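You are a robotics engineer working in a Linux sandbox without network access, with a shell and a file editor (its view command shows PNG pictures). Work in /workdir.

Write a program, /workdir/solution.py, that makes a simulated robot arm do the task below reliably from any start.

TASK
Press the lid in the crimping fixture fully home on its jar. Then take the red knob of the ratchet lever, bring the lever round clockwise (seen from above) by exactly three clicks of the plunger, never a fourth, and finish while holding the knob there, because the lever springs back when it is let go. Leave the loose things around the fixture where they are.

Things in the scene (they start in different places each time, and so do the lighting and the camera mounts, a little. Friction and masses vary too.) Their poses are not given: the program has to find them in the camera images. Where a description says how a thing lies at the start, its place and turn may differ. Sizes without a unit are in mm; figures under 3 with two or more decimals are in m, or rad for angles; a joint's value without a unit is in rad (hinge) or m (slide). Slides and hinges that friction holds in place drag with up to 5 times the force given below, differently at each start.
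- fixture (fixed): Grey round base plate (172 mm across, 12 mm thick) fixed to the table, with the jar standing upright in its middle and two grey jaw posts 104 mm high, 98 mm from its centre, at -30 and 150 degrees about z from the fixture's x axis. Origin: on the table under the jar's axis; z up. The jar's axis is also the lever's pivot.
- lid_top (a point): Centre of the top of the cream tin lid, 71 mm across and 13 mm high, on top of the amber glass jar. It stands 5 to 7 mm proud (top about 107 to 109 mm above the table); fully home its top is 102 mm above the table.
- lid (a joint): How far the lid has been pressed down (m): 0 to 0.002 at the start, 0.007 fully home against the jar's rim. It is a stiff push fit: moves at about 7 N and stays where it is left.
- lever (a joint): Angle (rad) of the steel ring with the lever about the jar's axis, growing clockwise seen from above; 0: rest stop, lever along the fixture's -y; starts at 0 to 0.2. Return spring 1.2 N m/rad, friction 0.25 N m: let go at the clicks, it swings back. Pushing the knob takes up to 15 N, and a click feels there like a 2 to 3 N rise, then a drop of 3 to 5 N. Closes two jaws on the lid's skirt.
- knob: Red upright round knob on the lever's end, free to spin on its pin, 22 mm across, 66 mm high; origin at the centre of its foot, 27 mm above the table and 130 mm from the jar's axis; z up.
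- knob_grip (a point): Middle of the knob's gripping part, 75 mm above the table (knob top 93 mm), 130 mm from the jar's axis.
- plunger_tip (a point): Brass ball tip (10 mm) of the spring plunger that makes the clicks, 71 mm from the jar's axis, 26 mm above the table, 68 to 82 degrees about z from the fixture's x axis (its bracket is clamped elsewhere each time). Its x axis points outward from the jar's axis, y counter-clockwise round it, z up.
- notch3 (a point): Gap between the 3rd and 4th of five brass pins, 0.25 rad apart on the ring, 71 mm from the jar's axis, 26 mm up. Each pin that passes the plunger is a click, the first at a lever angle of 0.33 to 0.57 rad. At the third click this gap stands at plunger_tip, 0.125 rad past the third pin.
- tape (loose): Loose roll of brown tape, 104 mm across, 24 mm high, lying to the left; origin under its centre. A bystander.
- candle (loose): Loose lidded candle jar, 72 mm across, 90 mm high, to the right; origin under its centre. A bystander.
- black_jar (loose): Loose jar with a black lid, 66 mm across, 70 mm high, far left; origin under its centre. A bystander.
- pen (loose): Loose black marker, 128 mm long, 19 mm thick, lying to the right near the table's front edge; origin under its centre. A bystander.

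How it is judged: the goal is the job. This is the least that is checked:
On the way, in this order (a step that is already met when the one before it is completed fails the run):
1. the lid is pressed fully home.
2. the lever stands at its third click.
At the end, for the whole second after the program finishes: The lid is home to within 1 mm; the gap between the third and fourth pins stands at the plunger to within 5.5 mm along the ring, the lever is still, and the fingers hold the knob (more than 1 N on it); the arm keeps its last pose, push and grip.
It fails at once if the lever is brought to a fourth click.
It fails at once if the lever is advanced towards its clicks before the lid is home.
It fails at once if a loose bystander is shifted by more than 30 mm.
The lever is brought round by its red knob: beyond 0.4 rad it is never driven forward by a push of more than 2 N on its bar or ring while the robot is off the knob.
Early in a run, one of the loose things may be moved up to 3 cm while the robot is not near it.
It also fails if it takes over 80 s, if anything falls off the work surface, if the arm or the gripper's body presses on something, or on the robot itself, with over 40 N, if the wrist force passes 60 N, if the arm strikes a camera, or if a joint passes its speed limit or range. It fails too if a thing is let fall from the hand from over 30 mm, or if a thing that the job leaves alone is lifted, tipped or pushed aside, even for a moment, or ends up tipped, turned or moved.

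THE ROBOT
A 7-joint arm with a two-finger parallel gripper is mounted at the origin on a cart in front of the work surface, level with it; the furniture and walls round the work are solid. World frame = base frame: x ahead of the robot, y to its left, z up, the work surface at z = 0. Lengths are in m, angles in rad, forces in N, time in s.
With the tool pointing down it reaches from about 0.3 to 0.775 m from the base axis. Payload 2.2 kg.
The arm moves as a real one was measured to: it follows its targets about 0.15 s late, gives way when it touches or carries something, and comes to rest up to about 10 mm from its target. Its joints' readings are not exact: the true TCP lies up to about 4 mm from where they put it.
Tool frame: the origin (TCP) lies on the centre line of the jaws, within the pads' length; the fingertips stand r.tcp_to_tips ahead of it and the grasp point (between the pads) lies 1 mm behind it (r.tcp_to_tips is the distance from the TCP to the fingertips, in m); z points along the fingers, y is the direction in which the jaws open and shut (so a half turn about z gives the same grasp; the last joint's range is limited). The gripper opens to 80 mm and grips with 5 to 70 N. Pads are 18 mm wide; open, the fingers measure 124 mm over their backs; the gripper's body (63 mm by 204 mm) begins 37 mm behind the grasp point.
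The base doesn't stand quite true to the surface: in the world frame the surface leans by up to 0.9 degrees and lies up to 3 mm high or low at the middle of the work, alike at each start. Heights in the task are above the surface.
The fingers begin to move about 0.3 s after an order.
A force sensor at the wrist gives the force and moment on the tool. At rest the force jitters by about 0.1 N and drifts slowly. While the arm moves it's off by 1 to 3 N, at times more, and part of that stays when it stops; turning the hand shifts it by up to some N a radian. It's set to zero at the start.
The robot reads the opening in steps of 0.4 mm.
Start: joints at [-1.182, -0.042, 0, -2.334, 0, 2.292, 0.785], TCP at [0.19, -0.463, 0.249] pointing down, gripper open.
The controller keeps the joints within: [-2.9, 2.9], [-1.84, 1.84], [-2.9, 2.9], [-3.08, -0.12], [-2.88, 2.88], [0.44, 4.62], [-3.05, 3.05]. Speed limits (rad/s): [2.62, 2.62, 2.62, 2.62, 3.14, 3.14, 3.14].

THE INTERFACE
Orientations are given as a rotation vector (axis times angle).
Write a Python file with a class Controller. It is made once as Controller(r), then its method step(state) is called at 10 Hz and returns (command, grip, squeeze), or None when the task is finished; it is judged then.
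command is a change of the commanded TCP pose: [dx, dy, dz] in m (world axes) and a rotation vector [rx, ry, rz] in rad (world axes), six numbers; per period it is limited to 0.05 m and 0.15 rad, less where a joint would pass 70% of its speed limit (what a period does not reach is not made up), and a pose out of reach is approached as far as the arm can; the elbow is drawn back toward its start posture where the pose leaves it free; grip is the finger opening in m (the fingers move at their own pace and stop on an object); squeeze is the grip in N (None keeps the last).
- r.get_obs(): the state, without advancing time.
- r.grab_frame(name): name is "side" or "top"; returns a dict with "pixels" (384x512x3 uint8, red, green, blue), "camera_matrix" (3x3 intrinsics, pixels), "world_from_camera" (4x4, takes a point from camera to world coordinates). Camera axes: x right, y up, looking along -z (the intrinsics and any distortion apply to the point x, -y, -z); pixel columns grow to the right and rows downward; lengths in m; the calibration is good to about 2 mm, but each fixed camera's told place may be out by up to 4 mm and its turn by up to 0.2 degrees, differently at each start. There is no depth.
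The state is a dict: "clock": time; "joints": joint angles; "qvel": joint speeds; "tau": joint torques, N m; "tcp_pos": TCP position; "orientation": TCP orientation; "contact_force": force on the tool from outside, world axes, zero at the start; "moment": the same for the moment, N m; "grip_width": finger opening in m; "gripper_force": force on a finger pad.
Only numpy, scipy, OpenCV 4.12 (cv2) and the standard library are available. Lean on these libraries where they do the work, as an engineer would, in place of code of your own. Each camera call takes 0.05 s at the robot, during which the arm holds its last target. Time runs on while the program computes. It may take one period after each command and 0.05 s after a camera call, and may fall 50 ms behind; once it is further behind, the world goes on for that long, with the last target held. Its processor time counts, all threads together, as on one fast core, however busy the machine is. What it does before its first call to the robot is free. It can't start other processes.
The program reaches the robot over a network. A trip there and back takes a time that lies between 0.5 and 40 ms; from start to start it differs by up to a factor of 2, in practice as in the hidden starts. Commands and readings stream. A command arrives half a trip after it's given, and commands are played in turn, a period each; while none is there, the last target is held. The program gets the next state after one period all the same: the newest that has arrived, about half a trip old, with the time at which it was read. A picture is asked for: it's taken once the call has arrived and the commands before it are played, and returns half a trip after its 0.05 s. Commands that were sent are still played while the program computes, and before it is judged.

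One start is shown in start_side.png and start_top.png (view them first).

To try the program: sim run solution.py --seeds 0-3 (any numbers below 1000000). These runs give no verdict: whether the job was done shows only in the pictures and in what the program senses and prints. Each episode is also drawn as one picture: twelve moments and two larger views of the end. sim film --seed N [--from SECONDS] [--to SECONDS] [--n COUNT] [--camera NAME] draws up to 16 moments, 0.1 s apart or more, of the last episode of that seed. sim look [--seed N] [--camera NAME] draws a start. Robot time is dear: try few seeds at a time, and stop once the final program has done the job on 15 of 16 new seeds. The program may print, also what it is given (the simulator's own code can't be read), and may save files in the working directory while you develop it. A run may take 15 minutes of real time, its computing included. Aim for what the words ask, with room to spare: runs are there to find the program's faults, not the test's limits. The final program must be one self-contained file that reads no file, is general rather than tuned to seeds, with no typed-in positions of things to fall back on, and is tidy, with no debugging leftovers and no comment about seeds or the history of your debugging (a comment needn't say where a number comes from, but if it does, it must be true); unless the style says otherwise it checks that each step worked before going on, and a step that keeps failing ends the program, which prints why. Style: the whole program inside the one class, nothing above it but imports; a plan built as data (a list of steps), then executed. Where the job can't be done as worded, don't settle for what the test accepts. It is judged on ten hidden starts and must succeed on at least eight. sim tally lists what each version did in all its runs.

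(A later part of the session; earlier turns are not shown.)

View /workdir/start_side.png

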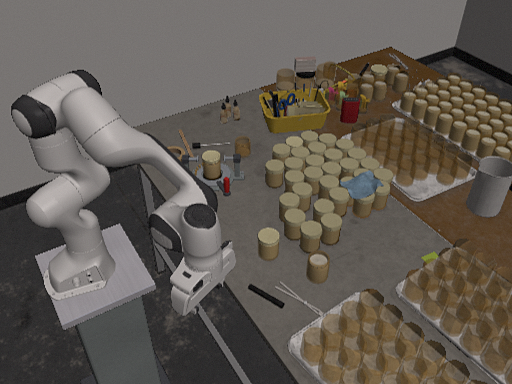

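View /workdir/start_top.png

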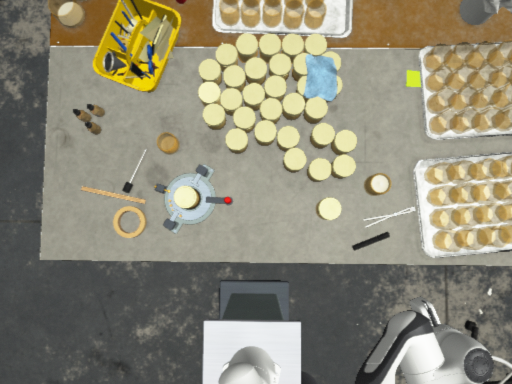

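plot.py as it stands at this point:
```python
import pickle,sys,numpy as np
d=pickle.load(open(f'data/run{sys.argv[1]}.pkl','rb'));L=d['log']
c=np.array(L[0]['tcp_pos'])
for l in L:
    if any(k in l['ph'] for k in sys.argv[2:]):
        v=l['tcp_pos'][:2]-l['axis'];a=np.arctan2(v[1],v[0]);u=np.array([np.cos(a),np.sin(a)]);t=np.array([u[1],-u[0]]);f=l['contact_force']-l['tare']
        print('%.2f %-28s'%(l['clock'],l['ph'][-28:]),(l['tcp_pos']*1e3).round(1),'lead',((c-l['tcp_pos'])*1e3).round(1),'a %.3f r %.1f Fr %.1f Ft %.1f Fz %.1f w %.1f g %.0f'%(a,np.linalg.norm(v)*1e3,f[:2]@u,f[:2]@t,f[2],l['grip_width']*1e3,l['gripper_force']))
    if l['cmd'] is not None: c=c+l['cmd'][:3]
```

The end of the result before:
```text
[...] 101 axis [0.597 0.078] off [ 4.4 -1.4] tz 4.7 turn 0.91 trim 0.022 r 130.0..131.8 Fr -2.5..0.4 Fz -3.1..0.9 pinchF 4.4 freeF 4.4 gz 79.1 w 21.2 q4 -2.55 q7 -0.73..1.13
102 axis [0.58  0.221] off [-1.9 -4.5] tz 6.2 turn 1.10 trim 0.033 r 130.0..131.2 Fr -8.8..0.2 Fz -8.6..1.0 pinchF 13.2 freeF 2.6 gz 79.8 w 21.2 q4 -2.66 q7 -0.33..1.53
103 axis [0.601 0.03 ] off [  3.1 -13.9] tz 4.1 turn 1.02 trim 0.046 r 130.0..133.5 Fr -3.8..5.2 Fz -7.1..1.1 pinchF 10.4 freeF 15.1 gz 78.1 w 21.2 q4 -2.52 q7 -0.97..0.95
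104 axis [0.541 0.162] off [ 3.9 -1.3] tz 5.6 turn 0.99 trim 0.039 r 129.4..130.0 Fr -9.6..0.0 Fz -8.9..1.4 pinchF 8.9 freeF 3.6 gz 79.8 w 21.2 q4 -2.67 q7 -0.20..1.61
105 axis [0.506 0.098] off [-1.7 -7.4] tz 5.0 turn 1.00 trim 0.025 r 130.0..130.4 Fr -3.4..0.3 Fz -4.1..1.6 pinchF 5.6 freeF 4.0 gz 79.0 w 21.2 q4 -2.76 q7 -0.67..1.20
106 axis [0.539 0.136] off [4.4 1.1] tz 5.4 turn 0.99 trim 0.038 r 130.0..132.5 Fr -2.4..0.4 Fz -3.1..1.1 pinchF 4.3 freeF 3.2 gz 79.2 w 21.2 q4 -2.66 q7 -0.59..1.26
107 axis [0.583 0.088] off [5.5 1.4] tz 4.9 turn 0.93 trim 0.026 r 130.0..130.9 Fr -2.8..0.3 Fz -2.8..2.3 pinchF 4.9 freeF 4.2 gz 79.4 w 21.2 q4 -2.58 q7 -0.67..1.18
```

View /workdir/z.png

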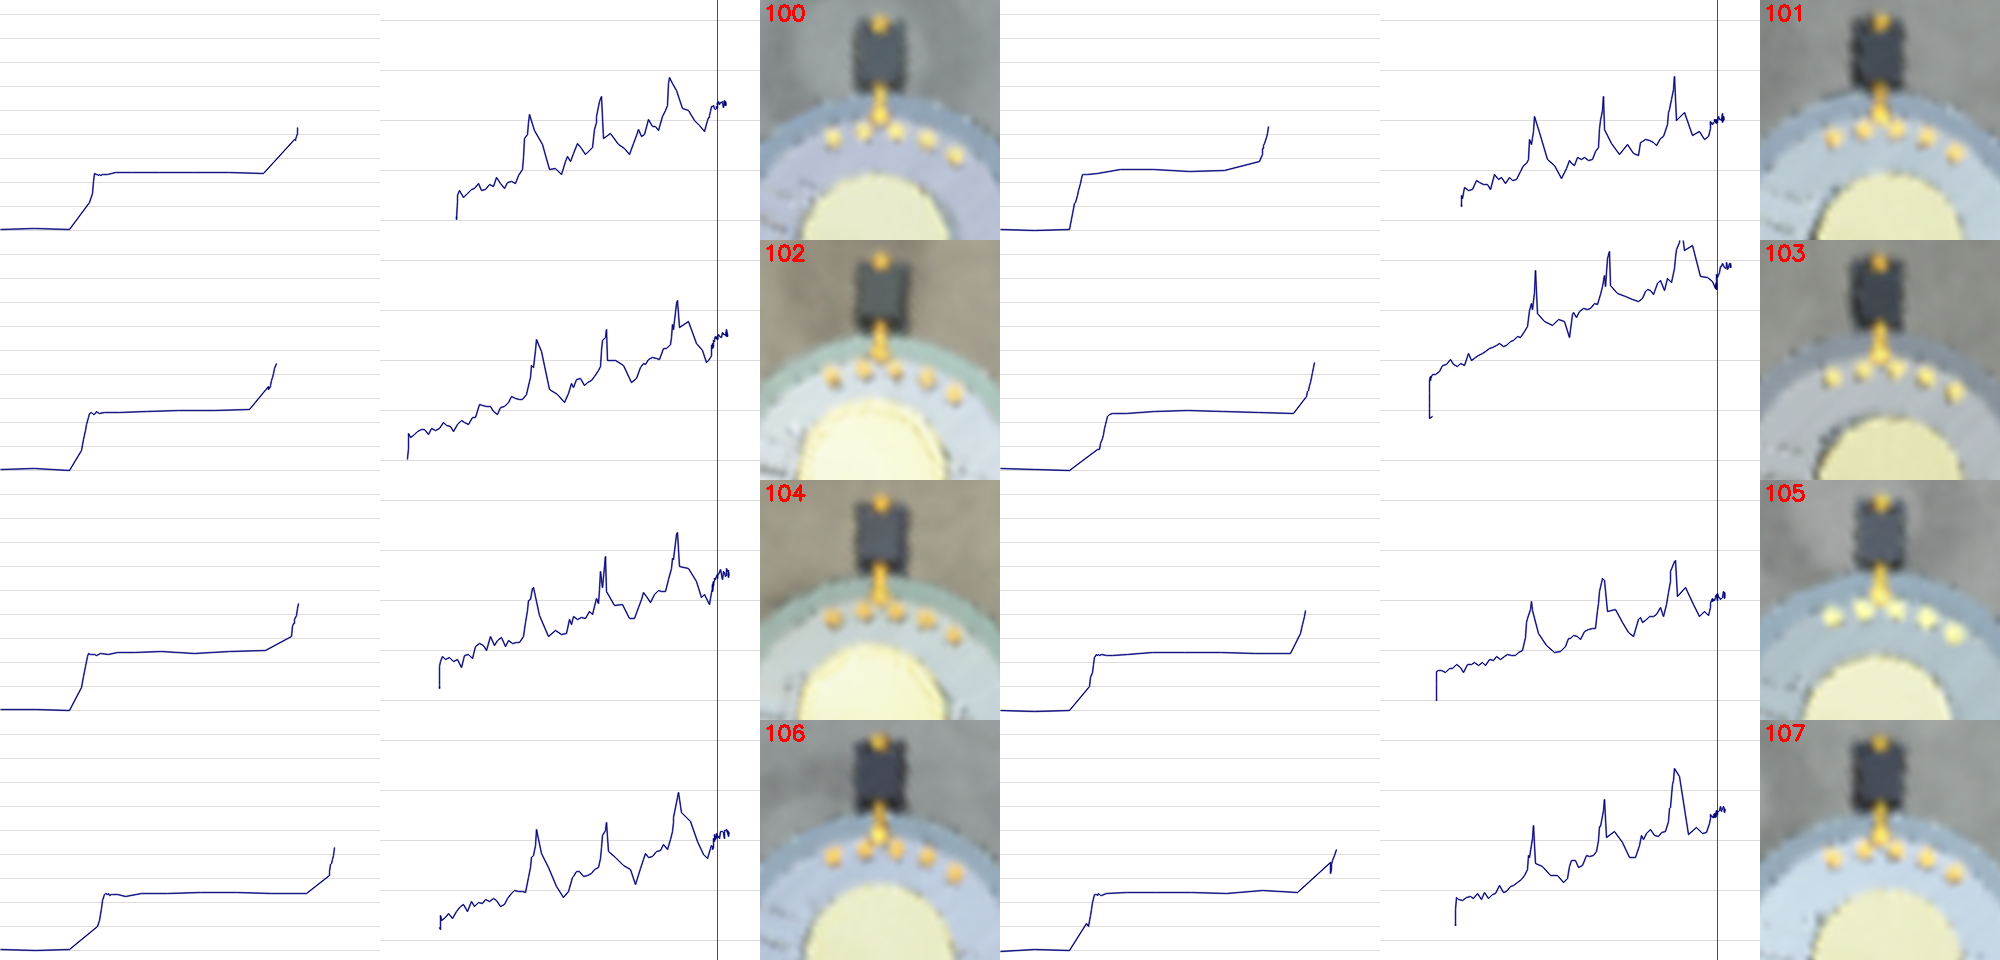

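```bash
cd /workdir; python3 plot.py 103 feel take | cut -c1-6,14-200 | sed -n '18,200p'; python3 plot.py 104 take turn | cut -c1-6,14-200 | sed -n '45,110p'
```

```text
13.30 ob/reach/move         [610.8  -1.1 141.5] lead [ -4.4 -13.3   3.1] a -1.270 r 32.8 Fr -0.1 Ft -0.9 Fz -0.3 w 63.9 g 0
13.40 ob/reach/move         [610.5 -12.6 141.4] lead [ -4.4 -13.5   3.1] a -1.354 r 43.9 Fr -0.5 Ft 0.0 Fz -0.7 w 63.9 g 0
13.50 ob/reach/move         [610.1 -24.8 141.4] lead [ -4.3 -13.4   2.9] a -1.407 r 55.7 Fr -0.6 Ft 1.5 Fz -0.2 w 63.9 g 0
13.60 ob/reach/move         [609.5 -36.9 141.4] lead [ -4.  -13.    2.8] a -1.446 r 67.7 Fr 0.1 Ft -0.4 Fz -0.7 w 63.9 g 0
13.70 ob/reach/move         [608.7 -48.9 141.4] lead [ -3.4 -12.3   2.7] a -1.475 r 79.4 Fr 0.1 Ft -1.4 Fz 0.2 w 63.9 g 0
13.80 ob/reach/move         [607.6 -60.3 141.4] lead [ -2.6 -11.    2.6] a -1.498 r 90.7 Fr -0.1 Ft -0.5 Fz -1.8 w 63.9 g 0
13.90 ob/reach/move         [606.5 -70.8 141.4] lead [-1.7 -9.4  2.5] a -1.517 r 101.2 Fr 0.5 Ft 0.3 Fz -1.3 w 63.9 g 0
14.00 ob/reach/move         [605.4 -80.  141.4] lead [-0.7 -7.4  2.4] a -1.531 r 110.3 Fr -0.6 Ft 0.9 Fz -0.3 w 63.9 g 0
14.10 ob/reach/move         [604.4 -87.5 141.5] lead [ 0.2 -5.2  2.3] a -1.543 r 117.8 Fr -0.4 Ft 0.0 Fz -0.3 w 63.9 g 0
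14.20 ob/reach/move         [603.7 -93.2 141.7] lead [ 0.8 -2.8  2.1] a -1.549 r 123.5 Fr -0.1 Ft -0.1 Fz 0.2 w 63.9 g 0
14.30 ob/reach/wait         [603.5 -97.1 142. ] lead [ 1.  -0.   1.7] a -1.552 r 127.3 Fr 0.1 Ft 0.1 Fz -0.2 w 63.9 g 0
14.40 ob/reach/wait         [603.4 -98.9 142.2] lead [1.1 1.8 1.5] a -1.552 r 129.2 Fr -0.1 Ft -0.1 Fz -0.0 w 63.9 g 0
14.50 ob/reach              [603.4 -99.1 142.2] lead [1.1 2.  1.5] a -1.552 r 129.4 Fr -0.3 Ft -0.1 Fz -0.3 w 63.9 g 0
14.60 ob/reach              [603.4 -99.1 142.2] lead [0.  1.8 0.7] a -1.552 r 129.4 Fr -0.2 Ft -0.4 Fz 0.1 w 63.9 g 0
14.70 ob/reach              [603.  -99.1 142. ] lead [-0.6  1.6  0.1] a -1.556 r 129.3 Fr 0.1 Ft -0.6 Fz 0.1 w 63.9 g 0
14.80 ob/reach              [601.9 -99.  141.6] lead [-0.4  1.4 -0.2] a -1.564 r 129.3 Fr -0.3 Ft -0.2 Fz -0.5 w 63.9 g 0
14.90 ob/reach/move         [600.7 -99.3 141.1] lead [ 0.1  1.5 -0.3] a -1.573 r 129.5 Fr 0.0 Ft -0.2 Fz -0.3 w 63.9 g 0
15.00 ob/reach/move         [599.6 -99.8 140.6] lead [ 1.2  2.  -2. ] a -1.582 r 130.0 Fr 0.0 Ft -0.6 Fz -0.4 w 63.9 g 0
15.10 ob/reach/move         [ 599.1 -100.1  140.3] lead [ 1.8  2.4 -7.9] a -1.586 r 130.4 Fr -0.2 Ft -0.3 Fz 0.0 w 63.9 g 0
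15.20 ob/reach/move         [ 598.3 -100.1  138.1] lead [  2.5   2.3 -14.9] a -1.592 r 130.3 Fr -0.0 Ft 0.3 Fz 0.8 w 63.9 g 0
15.30 ob/reach/move         [596.1 -99.7 131.3] lead [  4.7   2.  -19.1] a -1.609 r 130.1 Fr -0.1 Ft -0.2 Fz 0.7 w 63.9 g 0
15.40 ob/reach/move         [593.1 -99.2 120.9] lead [  7.8   1.4 -19.5] a -1.632 r 129.6 Fr -0.4 Ft -0.1 Fz 0.7 w 63.9 g 0
15.50 ob/reach/move         [591.7 -98.8 109.2] lead [  9.1   1.  -17.1] a -1.643 r 129.4 Fr -0.4 Ft 0.2 Fz 1.1 w 63.9 g 0
15.60 ob/reach/move         [591.4 -98.7  98.2] lead [  9.5   0.9 -12.3] a -1.646 r 129.3 Fr -0.8 Ft 1.4 Fz 0.2 w 63.9 g 0
15.70 ob/reach/wait         [591.8 -98.8  89.8] lead [ 9.1  1.  -6. ] a -1.643 r 129.4 Fr -0.3 Ft 0.3 Fz -0.3 w 63.9 g 0
15.80 ob/reach/wait         [592.6 -99.   85.3] lead [ 8.2  1.3 -1.6] a -1.636 r 129.5 Fr -0.3 Ft -0.3 Fz -0.7 w 63.9 g 0
15.90 ob/reach              [593.5 -99.2  84.8] lead [ 7.3  1.4 -1. ] a -1.629 r 129.7 Fr -0.5 Ft 0.1 Fz -0.7 w 63.9 g 0
16.00 ob/reach              [594.6 -99.3  85.6] lead [ 7.7  1.4 -2.5] a -1.621 r 129.7 Fr 0.1 Ft -0.4 Fz -0.2 w 63.9 g 0
16.10 ob/reach              [595.1 -99.3  85.9] lead [ 8.3  1.3 -3.7] a -1.616 r 129.7 Fr -0.2 Ft -0.0 Fz -0.2 w 63.9 g 0
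16.20 ob/reach              [595.8 -99.4  86. ] lead [ 8.7  1.2 -4.8] a -1.611 r 129.7 Fr -0.3 Ft 0.4 Fz -0.1 w 63.9 g 0
16.30 ob/reach              [596.6 -99.4  85.5] lead [ 8.8  1.2 -5.2] a -1.605 r 129.7 Fr 0.1 Ft -0.3 Fz -0.1 w 63.9 g 0
16.40 ob/reach              [597.3 -99.5  84.4] lead [ 8.8  1.2 -4.9] a -1.600 r 129.8 Fr -0.2 Ft -0.2 Fz 0.4 w 63.9 g 0
16.50 ob/reach              [597.9 -99.6  83.1] lead [ 8.7  1.2 -4.3] a -1.595 r 129.9 Fr -0.0 Ft -0.4 Fz 0.1 w 63.9 g 0
16.60 ob/pinch/zero_force   [598.5 -99.7  82.2] lead [ 8.4  1.3 -3.6] a -1.590 r 130.0 Fr -0.2 Ft -0.2 Fz -0.3 w 63.9 g 0
16.70 ob/pinch/zero_force   [599.1 -99.8  81.7] lead [ 7.8  1.4 -3.2] a -1.586 r 130.0 Fr -0.3 Ft -0.2 Fz -0.1 w 63.9 g 0
16.80 ob/pinch/zero_force   [599.4 -99.8  81.7] lead [ 7.5  1.4 -3.1] a -1.584 r 130.1 Fr -0.1 Ft -0.1 Fz -0.0 w 63.9 g 0
16.90 ob/pinch              [599.5 -99.8  81.8] lead [ 7.4  1.4 -3.2] a -1.583 r 130.0 Fr 0.1 Ft 0.2 Fz -0.0 w 63.9 g 0
17.00 ob/pinch              [599.6 -99.8  81.8] lead [ 7.3  1.3 -3.2] a -1.582 r 130.0 Fr 0.1 Ft 0.4 Fz -0.0 w 63.9 g 0
17.10 ob/pinch              [599.6 -99.7  81.8] lead [ 7.3  1.3 -3.2] a -1.582 r 130.0 Fr -0.2 Ft 0.2 Fz -0.1 w 63.9 g 0
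17.20 ob/pinch              [599.6 -99.7  81.8] lead [ 7.3  1.3 -3.2] a -1.582 r 129.9 Fr 0.1 Ft -0.1 Fz -0.1 w 63.9 g 0
17.30 ob/pinch              [599.6 -99.7  81.8] lead [ 7.3  1.3 -3.2] a -1.582 r 129.9 Fr 0.1 Ft 0.1 Fz 0.1 w 57.8 g 0
17.40 ob/pinch              [599.6 -99.7  81.8] lead [ 7.3  1.2 -3.2] a -1.582 r 129.9 Fr 0.0 Ft 0.4 Fz -0.1 w 48.4 g 0
17.50 ob/pinch              [599.6 -99.7  81.8] lead [ 7.3  1.3 -3.2] a -1.582 r 129.9 Fr 7.8 Ft 0.3 Fz 1.6 w 38.2 g 5
17.60 ob/pinch              [ 599.4 -104.8   81.7] lead [ 7.5  5.  -3.1] a -1.583 r 135.1 Fr 5.7 Ft 0.2 Fz 2.1 w 28.4 g 3
17.70 ob/pinch              [ 599.3 -108.4   81.7] lead [ 7.6  7.6 -3.1] a -1.584 r 138.6 Fr 0.8 Ft 0.0 Fz 2.3 w 21.5 g 25
17.80 ob/pinch              [ 599.6 -108.2   81.8] lead [ 7.3  7.4 -3.2] a -1.582 r 138.4 Fr 4.3 Ft 0.9 Fz 0.5 w 21.5 g 25
17.90 ob/pinch              [ 599.6 -108.2   81.8] lead [ 7.3  6.8 -3.2] a -1.581 r 138.4 Fr 4.0 Ft 0.9 Fz 0.6 w 21.5 g 25
18.00 ob/pinch              [ 599.6 -108.2   81.8] lead [ 7.3  6.2 -3.2] a -1.581 r 138.4 Fr 4.5 Ft 0.8 Fz 0.9 w 21.5 g 25
18.10 ob/pinch              [ 599.6 -108.2   81.8] lead [ 7.3  5.5 -3.2] a -1.581 r 138.4 Fr 4.2 Ft 0.6 Fz 0.8 w 21.5 g 25
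18.20 ob/pinch              [ 599.6 -108.2   81.8] lead [ 7.3  4.9 -3.2] a -1.582 r 138.5 Fr 3.6 Ft 0.5 Fz 0.6 w 21.5 g 25
18.30 ob/pinch              [ 599.6 -108.3   81.8] lead [ 7.3  4.4 -3.2] a -1.582 r 138.5 Fr 3.2 Ft 0.5 Fz 0.3 w 21.5 g 25
18.40 ob/pinch              [ 599.5 -108.3   81.8] lead [ 7.3  4.  -3.2] a -1.582 r 138.6 Fr 2.6 Ft 0.3 Fz 0.3 w 21.5 g 25
18.50 ob/pinch              [ 599.5 -108.4   81.8] lead [ 7.3  3.7 -3.2] a -1.582 r 138.6 Fr 2.4 Ft 0.2 Fz 0.5 w 21.5 g 25
18.60 ob/pinch              [ 599.5 -108.4   81.8] lead [ 7.2  3.5 -3.2] a -1.582 r 138.6 Fr 2.2 Ft 0.1 Fz 0.5 w 21.5 g 25
18.70 ob/open_hand          [ 599.5 -108.4   81.8] lead [ 7.3  3.3 -3.2] a -1.582 r 130.0 Fr 2.0 Ft 0.2 Fz 0.4 w 21.5 g 25
18.80 ob/open_hand          [ 599.5 -108.4   81.8] lead [ 7.2  3.3 -3.2] a -1.582 r 130.0 Fr 1.6 Ft -0.0 Fz 0.2 w 21.5 g 25
18.90 ob/open_hand          [ 599.5 -108.4   81.8] lead [ 7.2  3.3 -3.2] a -1.582 r 130.0 Fr 1.5 Ft 0.2 Fz 0.4 w 21.5 g 25
19.00 ob/open_hand          [ 599.5 -108.4   81.8] lead [ 7.2  3.3 -3.2] a -1.582 r 130.0 Fr 1.6 Ft 0.4 Fz 0.4 w 21.5 g 25
19.10 ob/open_hand          [ 599.7 -107.6   81.8] lead [ 7.1  2.4 -3.2] a -1.581 r 129.2 Fr -0.0 Ft 0.4 Fz -0.4 w 27.6 g 0
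19.20 ob/open_hand          [ 599.9 -106.    81.7] lead [ 6.8  0.9 -3.2] a -1.579 r 127.6 Fr -0.7 Ft -0.0 Fz 0.1 w 37.0 g 0
19.30 ob/open_hand          [ 600.  -105.7   81.7] lead [ 6.8  0.6 -3.2] a -1.578 r 127.3 Fr -0.3 Ft -0.2 Fz 0.0 w 46.9 g 0
19.40 ob/open_hand          [ 600.  -105.9   81.7] lead [ 6.8  0.8 -3.2] a -1.578 r 127.5 Fr -0.4 Ft -0.1 Fz 0.2 w 57.1 g 0
19.50 ob/move               [ 599.9 -106.1   81.7] lead [ 6.9  0.9 -3.2] a -1.579 r 127.7 Fr -0.1 Ft 0.1 Fz 0.4 w 63.1 g 0
19.60 ob/move               [ 599.9 -106.1   81.7] lead [ 6.8  0.8 -2. ] a -1.579 r 127.7 Fr 0.0 Ft 0.0 Fz 0.1 w 63.9 g 0
19.70 ob/move               [ 600.2 -106.1   81.9] lead [6.6 0.5 0.9] a -1.577 r 127.7 Fr -0.2 Ft -0.2 Fz 0.1 w 63.9 g 0
19.80 ob/move               [ 601.2 -106.5   82.8] lead [5.6 0.4 4.3] a -1.569 r 128.1 Fr -0.3 Ft -0.0 Fz -0.4 w 63.9 g 0
19.90 ob/move               [ 603.1 -107.3   84.4] lead [3.7 0.7 6.9] a -1.554 r 128.9 Fr 0.2 Ft -0.6 Fz 0.4 w 63.9 g 0
20.00 ob/move               [ 605.4 -108.3   86.3] lead [1.4 1.3 8.1] a -1.537 r 129.9 Fr -0.3 Ft -0.1 Fz -0.1 w 63.9 g 0
20.10 ob/move               [ 607.  -109.1   88.7] lead [-0.2  2.   6.9] a -1.524 r 130.8 Fr -0.1 Ft -1.0 Fz -0.2 w 63.9 g 0
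20.20 ob/move               [ 607.8 -109.5   90.8] lead [-1.   2.5  4.8] a -1.518 r 131.3 Fr -0.1 Ft -0.4 Fz 0.1 w 63.9 g 0
20.30 ob/move               [ 608.2 -109.5   91.9] lead [-1.5  2.5  3.7] a -1.515 r 131.3 Fr 0.4 Ft -0.2 Fz -0.3 w 63.9 g 0
20.40 ob/move               [ 608.3 -109.2   91.9] lead [-1.5  2.1  3.7] a -1.514 r 131.0 Fr 0.1 Ft -0.9 Fz 0.1 w 63.9 g 0
20.50 ob/move               [ 608.4 -108.8   91.9] lead [-1.6  1.7  3.7] a -1.514 r 130.6 Fr 0.4 Ft -0.0 Fz 0.4 w 63.9 g 0
20.60 ob/move               [ 608.5 -108.3   91.9] lead [-1.7  1.3  3.7] a -1.513 r 130.2 Fr 0.1 Ft 0.5 Fz 0.1 w 63.9 g 0
20.70 ob/move               [ 608.6 -107.9   92. ] lead [-1.8  0.8  3.6] a -1.512 r 129.7 Fr -0.5 Ft -0.2 Fz 0.4 w 63.9 g 0
20.80 ob/move               [ 608.7 -107.5   92.1] lead [-1.9  0.4  3.5] a -1.511 r 129.3 Fr -0.4 Ft -0.0 Fz 0.1 w 63.9 g 0
20.90 ob/move               [ 608.4 -107.3   92.2] lead [-1.6  0.2  3.4] a -1.513 r 129.1 Fr 0.4 Ft 1.2 Fz 0.3 w 63.9 g 0
21.00 ob/move               [ 607.9 -107.1   92.3] lead [-1.1  0.1  3.3] a -1.517 r 128.9 Fr 0.4 Ft 0.4 Fz -0.9 w 63.9 g 0
21.10 ob/move               [ 607.4 -107.    92.5] lead [-0.7 -0.1  3.1] a -1.520 r 128.7 Fr -0.3 Ft -0.1 Fz 0.6 w 63.9 g 0
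21.20 ob/move               [ 607.1 -106.9   93. ] lead [-0.3 -0.2  2.6] a -1.523 r 128.6 Fr -0.1 Ft 0.5 Fz -0.8 w 63.9 g 0
21.30 ob/move               [ 606.1 -107.5   93.2] lead [0.7 0.4 2.3] a -1.531 r 129.2 Fr 2.0 Ft 1.7 Fz -0.7 w 63.9 g 1
21.40 ob/move               [ 603.9 -109.2   93.1] lead [2.9 2.2 2.5] a -1.548 r 130.9 Fr 3.2 Ft 7.3 Fz 2.7 w 63.9 g 3
21.50 ob/move               [ 602.5 -110.9   93.2] lead [4.3 3.9 2.3] a -1.559 r 132.5 Fr 2.5 Ft 3.8 Fz -0.3 w 63.9 g 1
21.60 ob/move               [ 602.2 -110.2   93.7] lead [4.6 3.2 1.9] a -1.562 r 131.8 Fr 1.3 Ft 2.6 Fz -0.2 w 63.9 g 1
21.70 ob/move               [ 602.4 -107.1   94.3] lead [4.4 0.  1.3] a -1.560 r 128.7 Fr -1.1 Ft 5.2 Fz 2.3 w 63.9 g 3
21.80 ob/move               [ 602.3 -104.6   94.7] lead [ 4.5 -2.5  0.9] a -1.560 r 126.2 Fr -2.0 Ft 2.8 Fz -0.0 w 63.9 g 1
21.90 ob/move               [ 601.3 -104.1   94.6] lead [ 5.5 -3.   1. ] a -1.568 r 125.6 Fr -1.9 Ft 4.9 Fz -1.3 w 63.9 g 2
22.00 ob/move               [ 600.5 -104.8   94.4] lead [ 6.3 -2.3  1.1] a -1.574 r 126.4 Fr -1.5 Ft 5.1 Fz -0.1 w 63.9 g 2
22.10 ob/reach/move         [ 600.1 -105.8   94.3] lead [ 6.7 -1.2  1.2] a -1.577 r 127.4 Fr 0.1 Ft 6.1 Fz 0.1 w 63.9 g 2
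22.20 ob/reach/move         [ 599.9 -106.6   94.3] lead [ 6.9 -0.4  0.1] a -1.579 r 128.2 Fr 1.3 Ft 6.2 Fz 0.5 w 63.9 g 2
22.30 ob/reach/move         [ 599.8 -107.1   94.3] lead [ 7.  -0.  -2.9] a -1.580 r 128.7 Fr 1.2 Ft 6.2 Fz 0.2 w 63.9 g 2
22.40 ob/reach/move         [ 599.6 -107.4   94. ] lead [ 7.2  0.4 -6.9] a -1.581 r 129.0 Fr 1.1 Ft 5.6 Fz 2.0 w 63.9 g 2
22.50 ob/reach/move         [ 599.3 -107.6   93.2] lead [  7.5   0.5 -10.4] a -1.584 r 129.2 Fr -0.2 Ft 3.1 Fz 2.8 w 63.9 g 1
22.60 ob/reach/move         [ 599.2 -107.    90.9] lead [  7.6  -0.1 -11.1] a -1.584 r 128.6 Fr 0.0 Ft 1.0 Fz 1.3 w 63.9 g 0
22.70 ob/reach/wait         [ 598.9 -106.4   86.4] lead [ 7.9 -0.6 -7.8] a -1.587 r 128.1 Fr -0.6 Ft 2.4 Fz 2.1 w 63.9 g 1
22.80 ob/reach/wait         [ 598.9 -106.2   83.9] lead [ 7.9 -0.9 -5.3] a -1.587 r 127.8 Fr -1.1 Ft 3.9 Fz 3.8 w 63.9 g 2
22.90 ob/reach              [ 598.9 -106.2   83.6] lead [ 7.9 -0.8 -5.1] a -1.587 r 127.9 Fr -1.1 Ft 4.5 Fz 4.1 w 63.9 g 2
23.00 ob/reach              [ 599.  -106.4   83.5] lead [ 7.9 -1.2 -5.3] a -1.586 r 128.0 Fr -1.2 Ft 4.7 Fz 4.6 w 63.9 g 2
23.10 ob/reach              [ 599.  -106.5   83.3] lead [ 7.9 -1.6 -5.5] a -1.586 r 128.1 Fr -1.8 Ft 5.1 Fz 5.2 w 63.9 g 3
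23.20 ob/reach              [ 599.3 -106.7   83.1] lead [ 7.6 -1.9 -5.6] a -1.583 r 128.3 Fr -2.2 Ft 6.6 Fz 5.2 w 63.9 g 4
23.30 ob/reach              [ 599.6 -106.8   82.9] lead [ 7.3 -2.2 -5.6] a -1.581 r 128.4 Fr -2.2 Ft 7.7 Fz 6.6 w 63.9 g 4
23.40 ob/reach              [ 599.9 -106.9   82.3] lead [ 6.9 -2.4 -5.3] a -1.579 r 128.5 Fr -2.4 Ft 9.0 Fz 8.3 w 63.9 g 5
23.50 ob/reach              [ 600.2 -107.    81.7] lead [ 6.4 -2.7 -4.7] a -1.577 r 128.6 Fr -3.4 Ft 10.4 Fz 10.0 w 63.9 g 6
23.60 ob/reach              [ 600.3 -107.1   81.4] lead [ 6.1 -3.  -4.3] a -1.576 r 128.7 Fr -3.9 Ft 9.9 Fz 9.0 w 63.9 g 6
23.70 ob/reach              [ 600.3 -107.1   81.1] lead [ 5.8 -3.3 -3.9] a -1.576 r 128.7 Fr -3.6 Ft 9.7 Fz 8.9 w 63.9 g 6
23.80 ob/reach              [ 600.3 -107.2   81. ] lead [ 5.6 -3.5 -3.5] a -1.576 r 128.8 Fr -4.1 Ft 9.4 Fz 8.8 w 63.9 g 5
23.90 ob/reach              [ 600.2 -107.3   80.8] lead [ 5.3 -3.7 -3.1] a -1.576 r 128.9 Fr -3.9 Ft 8.9 Fz 8.3 w 63.9 g 5
24.00 ob/reach              [ 600.2 -107.4   80.8] lead [ 5.1 -3.9 -2.7] a -1.577 r 129.0 Fr -3.9 Ft 9.1 Fz 8.0 w 63.9 g 5
24.10 ob/reach              [ 600.1 -107.4   80.7] lead [ 4.9 -4.1 -2.3] a -1.577 r 129.0 Fr -4.3 Ft 8.3 Fz 7.3 w 63.9 g 5
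24.20 ob/reach              [ 600.  -107.5   80.8] lead [ 4.8 -4.3 -2. ] a -1.578 r 129.1 Fr -4.4 Ft 8.1 Fz 7.1 w 63.9 g 5
24.30 ob/reach              [ 600.  -107.6   80.8] lead [ 4.6 -4.4 -1.8] a -1.578 r 129.2 Fr -4.6 Ft 8.1 Fz 6.7 w 63.9 g 5
24.40 ob/reach              [ 599.9 -107.6   80.9] lead [ 4.4 -4.6 -1.5] a -1.579 r 129.2 Fr -4.4 Ft 7.9 Fz 6.3 w 63.9 g 5
24.50 ob/reach              [ 599.9 -107.7   81. ] lead [ 4.3 -4.7 -1.3] a -1.579 r 129.3 Fr -4.9 Ft 7.9 Fz 6.5 w 63.9 g 5
24.60 ob/reach              [ 599.9 -107.7   81. ] lead [ 4.2 -4.8 -1.1] a -1.579 r 129.3 Fr -4.8 Ft 7.5 Fz 6.1 w 63.9 g 5
24.70 ob/reach              [ 599.8 -107.8   81.1] lead [ 4.  -5.  -0.9] a -1.579 r 129.4 Fr -4.6 Ft 7.5 Fz 5.9 w 63.9 g 4
24.80 ob/reach              [ 599.8 -107.8   81.2] lead [ 3.9 -5.1 -0.7] a -1.580 r 129.4 Fr -4.9 Ft 7.1 Fz 5.8 w 63.9 g 4
24.90 ob/pinch/zero_force   [ 599.8 -107.9   81.2] lead [ 3.8 -5.2 -0.6] a -1.580 r 129.5 Fr -5.0 Ft 7.1 Fz 5.7 w 63.9 g 4
25.00 ob/pinch/zero_force   [ 599.7 -107.9   81.3] lead [ 3.8 -5.1 -0.6] a -1.580 r 129.5 Fr -5.0 Ft 7.0 Fz 5.4 w 63.9 g 4
25.10 ob/pinch/zero_force   [ 599.7 -107.9   81.3] lead [ 3.8 -5.1 -0.6] a -1.580 r 129.5 Fr -5.0 Ft 6.9 Fz 5.4 w 63.9 g 4
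25.20 ob/pinch              [ 599.7 -107.9   81.3] lead [ 3.8 -5.1 -0.6] a -1.580 r 129.5 Fr 0.1 Ft 0.1 Fz 0.2 w 63.9 g 4
25.30 ob/pinch              [ 599.7 -107.9   81.3] lead [ 3.8 -5.1 -0.7] a -1.580 r 129.5 Fr 0.1 Ft -0.2 Fz 0.0 w 63.9 g 4
25.40 ob/pinch              [ 599.7 -107.9   81.3] lead [ 3.8 -5.1 -0.7] a -1.580 r 129.5 Fr -0.1 Ft -0.1 Fz -0.3 w 63.9 g 4
25.50 ob/pinch              [ 599.7 -107.9   81.3] lead [ 3.8 -5.1 -0.7] a -1.580 r 129.5 Fr 0.3 Ft -0.3 Fz 0.1 w 63.9 g 4
25.60 ob/pinch              [ 600.1 -109.9   81.5] lead [ 3.4 -3.1 -0.9] a -1.577 r 131.5 Fr 4.8 Ft -6.7 Fz -4.3 w 57.8 g 0
25.70 ob/pinch              [ 600.3 -114.1   81.8] lead [ 4.4  1.  -1.2] a -1.575 r 135.7 Fr 6.2 Ft -5.8 Fz -6.0 w 48.4 g 0
25.80 ob/pinch              [ 600.5 -115.3   82. ] lead [ 5.2  2.2 -1.3] a -1.574 r 136.9 Fr 5.6 Ft -6.2 Fz -5.0 w 38.2 g 0
25.90 ob/pinch              [ 600.8 -114.3   82. ] lead [ 5.9  1.2 -1.3] a -1.572 r 135.9 Fr 5.3 Ft -6.3 Fz -5.4 w 28.4 g 0
26.00 ob/pinch              [ 601.2 -113.7   82.1] lead [ 6.5  0.6 -1.4] a -1.569 r 135.3 Fr 5.0 Ft -5.9 Fz -6.1 w 21.2 g 50
26.10 ob/pinch              [ 601.3 -113.7   82.1] lead [ 7.5  0.6 -1.4] a -1.568 r 135.3 Fr 4.8 Ft -5.5 Fz -5.9 w 21.2 g 50
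26.20 ob/pinch              [ 601.3 -113.7   82.1] lead [ 8.3  0.6 -1.4] a -1.568 r 135.3 Fr 5.1 Ft -4.8 Fz -5.8 w 21.2 g 50
26.30 ob/pinch              [ 601.4 -113.7   82.2] lead [ 9.   0.5 -1.5] a -1.567 r 135.3 Fr 4.9 Ft -4.8 Fz -6.7 w 21.2 g 50
26.40 ob/pinch              [ 601.5 -113.7   82.2] lead [ 9.6  0.5 -1.5] a -1.566 r 135.3 Fr 5.1 Ft -4.7 Fz -6.9 w 21.2 g 50
26.50 ob/pinch              [ 602.1 -113.7   82.2] lead [ 9.8  0.5 -1.5] a -1.562 r 135.3 Fr 4.8 Ft -4.8 Fz -6.8 w 21.2 g 50
26.60 ob/pinch              [ 602.9 -113.7   82.2] lead [ 9.8  0.5 -1.5] a -1.557 r 135.3 Fr 4.9 Ft -4.6 Fz -6.7 w 21.2 g 50
26.70 ob/pinch              [ 603.7 -113.7   82.2] lead [ 9.7  0.4 -1.4] a -1.550 r 135.3 Fr 4.5 Ft -4.7 Fz -6.7 w 21.2 g 50
26.80 ob/pinch              [ 604.5 -113.7   82.2] lead [ 9.7  0.4 -1.4] a -1.544 r 135.3 Fr 5.0 Ft -4.1 Fz -6.7 w 21.2 g 50
26.90 ob/pinch              [ 605.3 -113.7   82.2] lead [ 9.6  0.4 -1.4] a -1.539 r 135.3 Fr 5.1 Ft -4.7 Fz -6.6 w 21.2 g 50
22.70 ob/reach              [488.1  47.9  82.3] lead [ 4.   0.4 -1.8] a -2.004 r 127.8 Fr -0.3 Ft 0.4 Fz 0.3 w 63.9 g 0
22.80 ob/reach              [488.   47.8  82.1] lead [ 3.6  0.2 -1.3] a -2.004 r 127.9 Fr -0.3 Ft 0.5 Fz 0.5 w 63.9 g 0
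22.90 ob/reach              [488.2  47.7  82. ] lead [ 2.9 -0.  -0.8] a -2.003 r 127.9 Fr 0.2 Ft 0.4 Fz 0.5 w 63.9 g 0
23.00 ob/reach              [488.8  47.5  82.1] lead [ 1.8 -0.2 -0.5] a -1.998 r 127.8 Fr -0.0 Ft 0.2 Fz 0.7 w 63.9 g 0
23.10 ob/reach              [489.3  47.2  82.1] lead [ 0.7 -0.2 -0.2] a -1.994 r 127.9 Fr -0.4 Ft 0.1 Fz 0.4 w 63.9 g 0
23.20 ob/reach              [489.2  46.9  81.7] lead [-0.  -0.1  0.6] a -1.993 r 128.2 Fr -0.5 Ft 0.2 Fz 0.7 w 63.9 g 0
23.30 ob/reach              [488.8  46.7  81.1] lead [-0.4 -0.   1.7] a -1.995 r 128.6 Fr -0.1 Ft 0.8 Fz 0.7 w 63.9 g 0
23.40 ob/reach              [488.4  46.6  80.6] lead [-0.7  0.   2.9] a -1.998 r 128.9 Fr -0.1 Ft 0.7 Fz 0.2 w 63.9 g 0
23.50 ob/reach              [488.2  46.6  80.2] lead [-1. -0.  4.] a -1.999 r 129.0 Fr -0.4 Ft 0.3 Fz 0.3 w 63.9 g 0
23.60 ob/reach              [488.1  46.5  80. ] lead [-1.4 -0.   5.1] a -2.000 r 129.0 Fr -0.3 Ft 0.4 Fz 0.0 w 63.9 g 0
23.70 ob/reach              [488.   46.4  80.2] lead [-1.8  0.   5.8] a -2.000 r 129.2 Fr -0.1 Ft 0.0 Fz 0.0 w 63.9 g 0
23.80 ob/reach              [487.7  46.3  80.9] lead [-2.   0.2  5.9] a -2.001 r 129.4 Fr -0.6 Ft 0.4 Fz 0.4 w 63.9 g 0
23.90 ob/reach              [487.4  46.1  82. ] lead [-2.1  0.3  5.5] a -2.003 r 129.7 Fr 0.1 Ft 0.3 Fz 0.6 w 63.9 g 0
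24.00 ob/pinch/zero_force   [487.  46.  83.] lead [-2.   0.5  4.9] a -2.006 r 130.0 Fr -0.4 Ft 0.2 Fz 0.5 w 63.9 g 0
24.10 ob/pinch/zero_force   [486.5  45.9  83.7] lead [-1.6  0.6  4.2] a -2.009 r 130.2 Fr -0.2 Ft 0.6 Fz 0.3 w 63.9 g 0
24.20 ob/pinch/zero_force   [486.2  45.8  84. ] lead [-1.2  0.7  3.9] a -2.011 r 130.5 Fr 0.1 Ft 0.2 Fz 0.1 w 63.9 g 0
24.30 ob/pinch              [486.1  45.7  84. ] lead [-1.1  0.8  3.9] a -2.011 r 130.6 Fr -0.1 Ft 0.1 Fz 0.2 w 63.9 g 0
24.40 ob/pinch              [486.   45.6  84. ] lead [-1.1  0.9  3.9] a -2.011 r 130.7 Fr -0.3 Ft 0.0 Fz -0.1 w 63.9 g 0
24.50 ob/pinch              [486.   45.6  84. ] lead [-1.1  1.   3.9] a -2.011 r 130.8 Fr -0.5 Ft -0.2 Fz 0.1 w 63.9 g 0
24.60 ob/pinch              [486.   45.5  83.9] lead [-1.1  1.   4. ] a -2.011 r 130.8 Fr -0.1 Ft -0.1 Fz -0.1 w 63.9 g 0
24.70 ob/pinch              [486.   45.5  83.9] lead [-1.1  1.1  4. ] a -2.011 r 130.9 Fr 0.1 Ft -0.2 Fz -0.2 w 57.8 g 0
24.80 ob/pinch              [486.   45.4  83.9] lead [-1.1  1.1  4. ] a -2.010 r 130.9 Fr -0.2 Ft -0.1 Fz -0.0 w 48.4 g 0
24.90 ob/pinch              [486.   45.3  83.9] lead [-1.   1.2  4. ] a -2.010 r 131.0 Fr -0.0 Ft -0.3 Fz 0.0 w 38.2 g 0
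25.00 ob/pinch              [486.2  45.2  83.9] lead [-1.2  1.3  4. ] a -2.009 r 131.0 Fr -0.7 Ft -3.3 Fz -1.7 w 28.4 g 2
25.10 ob/pinch              [486.9  44.3  84.1] lead [-1.5  2.1  3.8] a -2.001 r 131.6 Fr -2.3 Ft -2.6 Fz -3.8 w 21.2 g 50
25.20 ob/pinch              [486.8  44.4  84.1] lead [-1.2  1.8  3.8] a -2.002 r 131.5 Fr -0.8 Ft -2.8 Fz -3.0 w 21.2 g 50
25.30 ob/pinch              [486.8  44.4  84.1] lead [-0.9  1.7  3.8] a -2.002 r 131.5 Fr -1.0 Ft -2.1 Fz -2.6 w 21.2 g 50
25.40 ob/pinch              [486.8  44.3  84.1] lead [-0.7  1.7  3.8] a -2.002 r 131.6 Fr -1.2 Ft -2.2 Fz -2.3 w 21.2 g 50
25.50 ob/pinch              [486.8  44.3  84.1] lead [-0.4  1.5  3.8] a -2.002 r 131.6 Fr -1.3 Ft -2.3 Fz -2.2 w 21.2 g 50
25.60 ob/pinch              [486.8  44.3  84.1] lead [-0.2  1.5  3.9] a -2.002 r 131.6 Fr -1.5 Ft -2.1 Fz -1.7 w 21.2 g 50
25.70 ob/pinch              [486.8  44.3  84.1] lead [-0.   1.4  3.9] a -2.002 r 131.6 Fr -1.5 Ft -1.8 Fz -1.4 w 21.2 g 50
25.80 ob/pinch              [486.8  44.3  84.1] lead [0.1 1.3 3.9] a -2.002 r 131.6 Fr -1.6 Ft -1.7 Fz -1.0 w 21.2 g 50
25.90 ob/pinch              [486.8  44.3  84.1] lead [0.3 1.2 3.9] a -2.001 r 131.6 Fr -1.5 Ft -1.7 Fz -0.9 w 21.2 g 50
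26.00 ob/pinch              [486.8  44.3  84. ] lead [0.4 1.2 3.9] a -2.002 r 131.6 Fr -1.3 Ft -1.8 Fz -0.5 w 21.2 g 50
26.10 ver/swing             [486.8  44.3  84. ] lead [0.5 1.1 3.9] a -2.033 r 130.0 Fr -1.4 Ft -1.4 Fz -0.5 w 21.2 g 50
26.30 ver/swing             [486.8  44.3  84. ] lead [-1.1  2.1  3.9] a -2.033 r 130.0 Fr -1.6 Ft -1.1 Fz -0.3 w 21.2 g 50
26.40 ver/swing             [486.8  44.4  84. ] lead [-2.6  3.   3.9] a -2.033 r 130.0 Fr -0.9 Ft -1.4 Fz -0.3 w 21.2 g 50
26.50 ver/swing             [486.8  44.4  84. ] lead [-4.2  3.8  3.9] a -2.033 r 129.9 Fr 0.0 Ft -1.6 Fz -0.2 w 21.2 g 50
26.60 ver/swing             [486.7  44.4  84. ] lead [-5.7  4.6  3.9] a -2.034 r 129.9 Fr -0.2 Ft -3.4 Fz -0.9 w 21.2 g 50
26.70 ver/swing             [486.6  44.5  84. ] lead [-7.2  5.3  3.9] a -2.035 r 129.9 Fr -0.6 Ft -3.9 Fz -0.4 w 21.2 g 50
26.80 ver/swing             [485.7  45.   84. ] lead [-8.   5.7  3.9] a -2.043 r 129.9 Fr -0.6 Ft -4.3 Fz -0.3 w 21.2 g 50
26.90 ver/swing             [484.2  45.8  84. ] lead [-8.1  5.8  3.9] a -2.056 r 129.9 Fr -0.8 Ft -4.0 Fz 0.1 w 21.2 g 50
27.00 ver/swing             [482.6  46.7  84. ] lead [-8.   5.8  3.9] a -2.070 r 129.8 Fr -0.3 Ft -4.3 Fz -0.8 w 21.2 g 50
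27.10 ver/swing             [481.   47.6  84. ] lead [-8.   5.8  3.9] a -2.084 r 129.8 Fr -0.5 Ft -3.9 Fz -0.6 w 21.2 g 50
27.20 ver/swing             [479.6  48.4  84.1] lead [-8.1  5.9  3.9] a -2.097 r 129.8 Fr -0.8 Ft -4.0 Fz -0.3 w 21.2 g 50
27.30 ver/swing             [478.2  49.3  84.1] lead [-8.2  6.1  3.9] a -2.110 r 129.8 Fr -0.5 Ft -3.3 Fz -0.1 w 21.2 g 50
27.40 ver/swing             [476.7  50.2  84.1] lead [-8.3  6.1  3.9] a -2.123 r 129.8 Fr -0.0 Ft -4.4 Fz -0.4 w 21.2 g 50
27.50 ver/swing             [475.3  51.1  84.1] lead [-8.4  6.2  3.9] a -2.136 r 129.8 Fr -1.1 Ft -4.5 Fz 0.2 w 21.2 g 50
27.60 ver/swing             [473.8  52.   84.1] lead [-8.5  6.3  3.9] a -2.149 r 129.7 Fr -0.6 Ft -4.2 Fz 0.3 w 21.2 g 50
27.70 ver/swing             [472.4  53.   84.1] lead [-8.6  6.4  3.8] a -2.162 r 129.7 Fr -1.4 Ft -5.3 Fz -0.7 w 21.2 g 50
27.80 ver/swing             [471.   54.   84.1] lead [-8.6  6.6  3.8] a -2.175 r 129.7 Fr -1.3 Ft -5.7 Fz -1.0 w 21.2 g 50
27.90 ver/swing             [469.7  54.9  84.1] lead [-8.6  6.7  3.8] a -2.188 r 129.7 Fr -1.4 Ft -5.4 Fz -1.2 w 21.2 g 50
28.00 ver/swing             [468.3  55.9  84.1] lead [-8.7  6.9  3.8] a -2.201 r 129.7 Fr -1.2 Ft -4.9 Fz -0.5 w 21.2 g 50
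28.10 ver/swing             [467.   56.9  84.1] lead [-8.8  7.1  3.8] a -2.214 r 129.7 Fr -0.5 Ft -6.3 Fz -0.6 w 21.2 g 50
28.20 ver/swing             [465.7  58.   84.1] lead [-8.9  7.2  3.8] a -2.227 r 129.6 Fr -1.1 Ft -5.5 Fz -0.9 w 21.2 g 50
28.30 ver/swing             [464.3  59.   84.1] lead [-8.9  7.3  3.8] a -2.240 r 129.6 Fr -0.7 Ft -5.9 Fz -0.7 w 21.2 g 50
28.40 ver/swing             [463.   60.1  84.2] lead [-9.   7.5  3.8] a -2.253 r 129.6 Fr -1.6 Ft -6.2 Fz -0.4 w 21.2 g 50
28.50 ver/swing             [461.8  61.2  84.2] lead [-9.   7.6  3.8] a -2.266 r 129.6 Fr -1.5 Ft -5.3 Fz -0.3 w 21.2 g 50
28.60 ver/swing             [460.5  62.3  84.2] lead [-9.1  7.8  3.8] a -2.279 r 129.6 Fr -0.9 Ft -6.0 Fz -1.2 w 21.2 g 50
28.70 ver/swing             [459.2  63.4  84.2] lead [-9.1  8.   3.7] a -2.292 r 129.6 Fr -0.5 Ft -5.7 Fz -0.6 w 21.2 g 50
28.80 ver/swing             [458.   64.5  84.2] lead [-9.2  8.1  3.7] a -2.305 r 129.6 Fr -0.7 Ft -5.8 Fz -0.9 w 21.2 g 50
28.90 ver/swing             [456.7  65.6  84.2] lead [-9.3  8.2  3.7] a -2.318 r 129.5 Fr -1.0 Ft -5.7 Fz -0.8 w 21.2 g 50
29.00 ver/swing             [455.5  66.8  84.2] lead [-9.3  8.4  3.7] a -2.331 r 129.5 Fr -1.3 Ft -6.4 Fz -0.7 w 21.2 g 50
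29.10 ver/swing             [454.7  67.6  84.2] lead [-9.7  8.9  3.7] a -2.340 r 129.5 Fr -1.3 Ft -7.7 Fz -0.9 w 21.2 g 50
29.20 ver/swing             [454.2  68.1  84.2] lead [-10.4   9.8   3.7] a -2.345 r 129.5 Fr -1.8 Ft -8.9 Fz -1.2 w 21.2 g 50
29.30 ver/swing             [453.9  68.4  84.2] lead [-11.3  10.9   3.7] a -2.349 r 129.5 Fr -1.9 Ft -9.9 Fz -1.4 w 21.2 g 50
```

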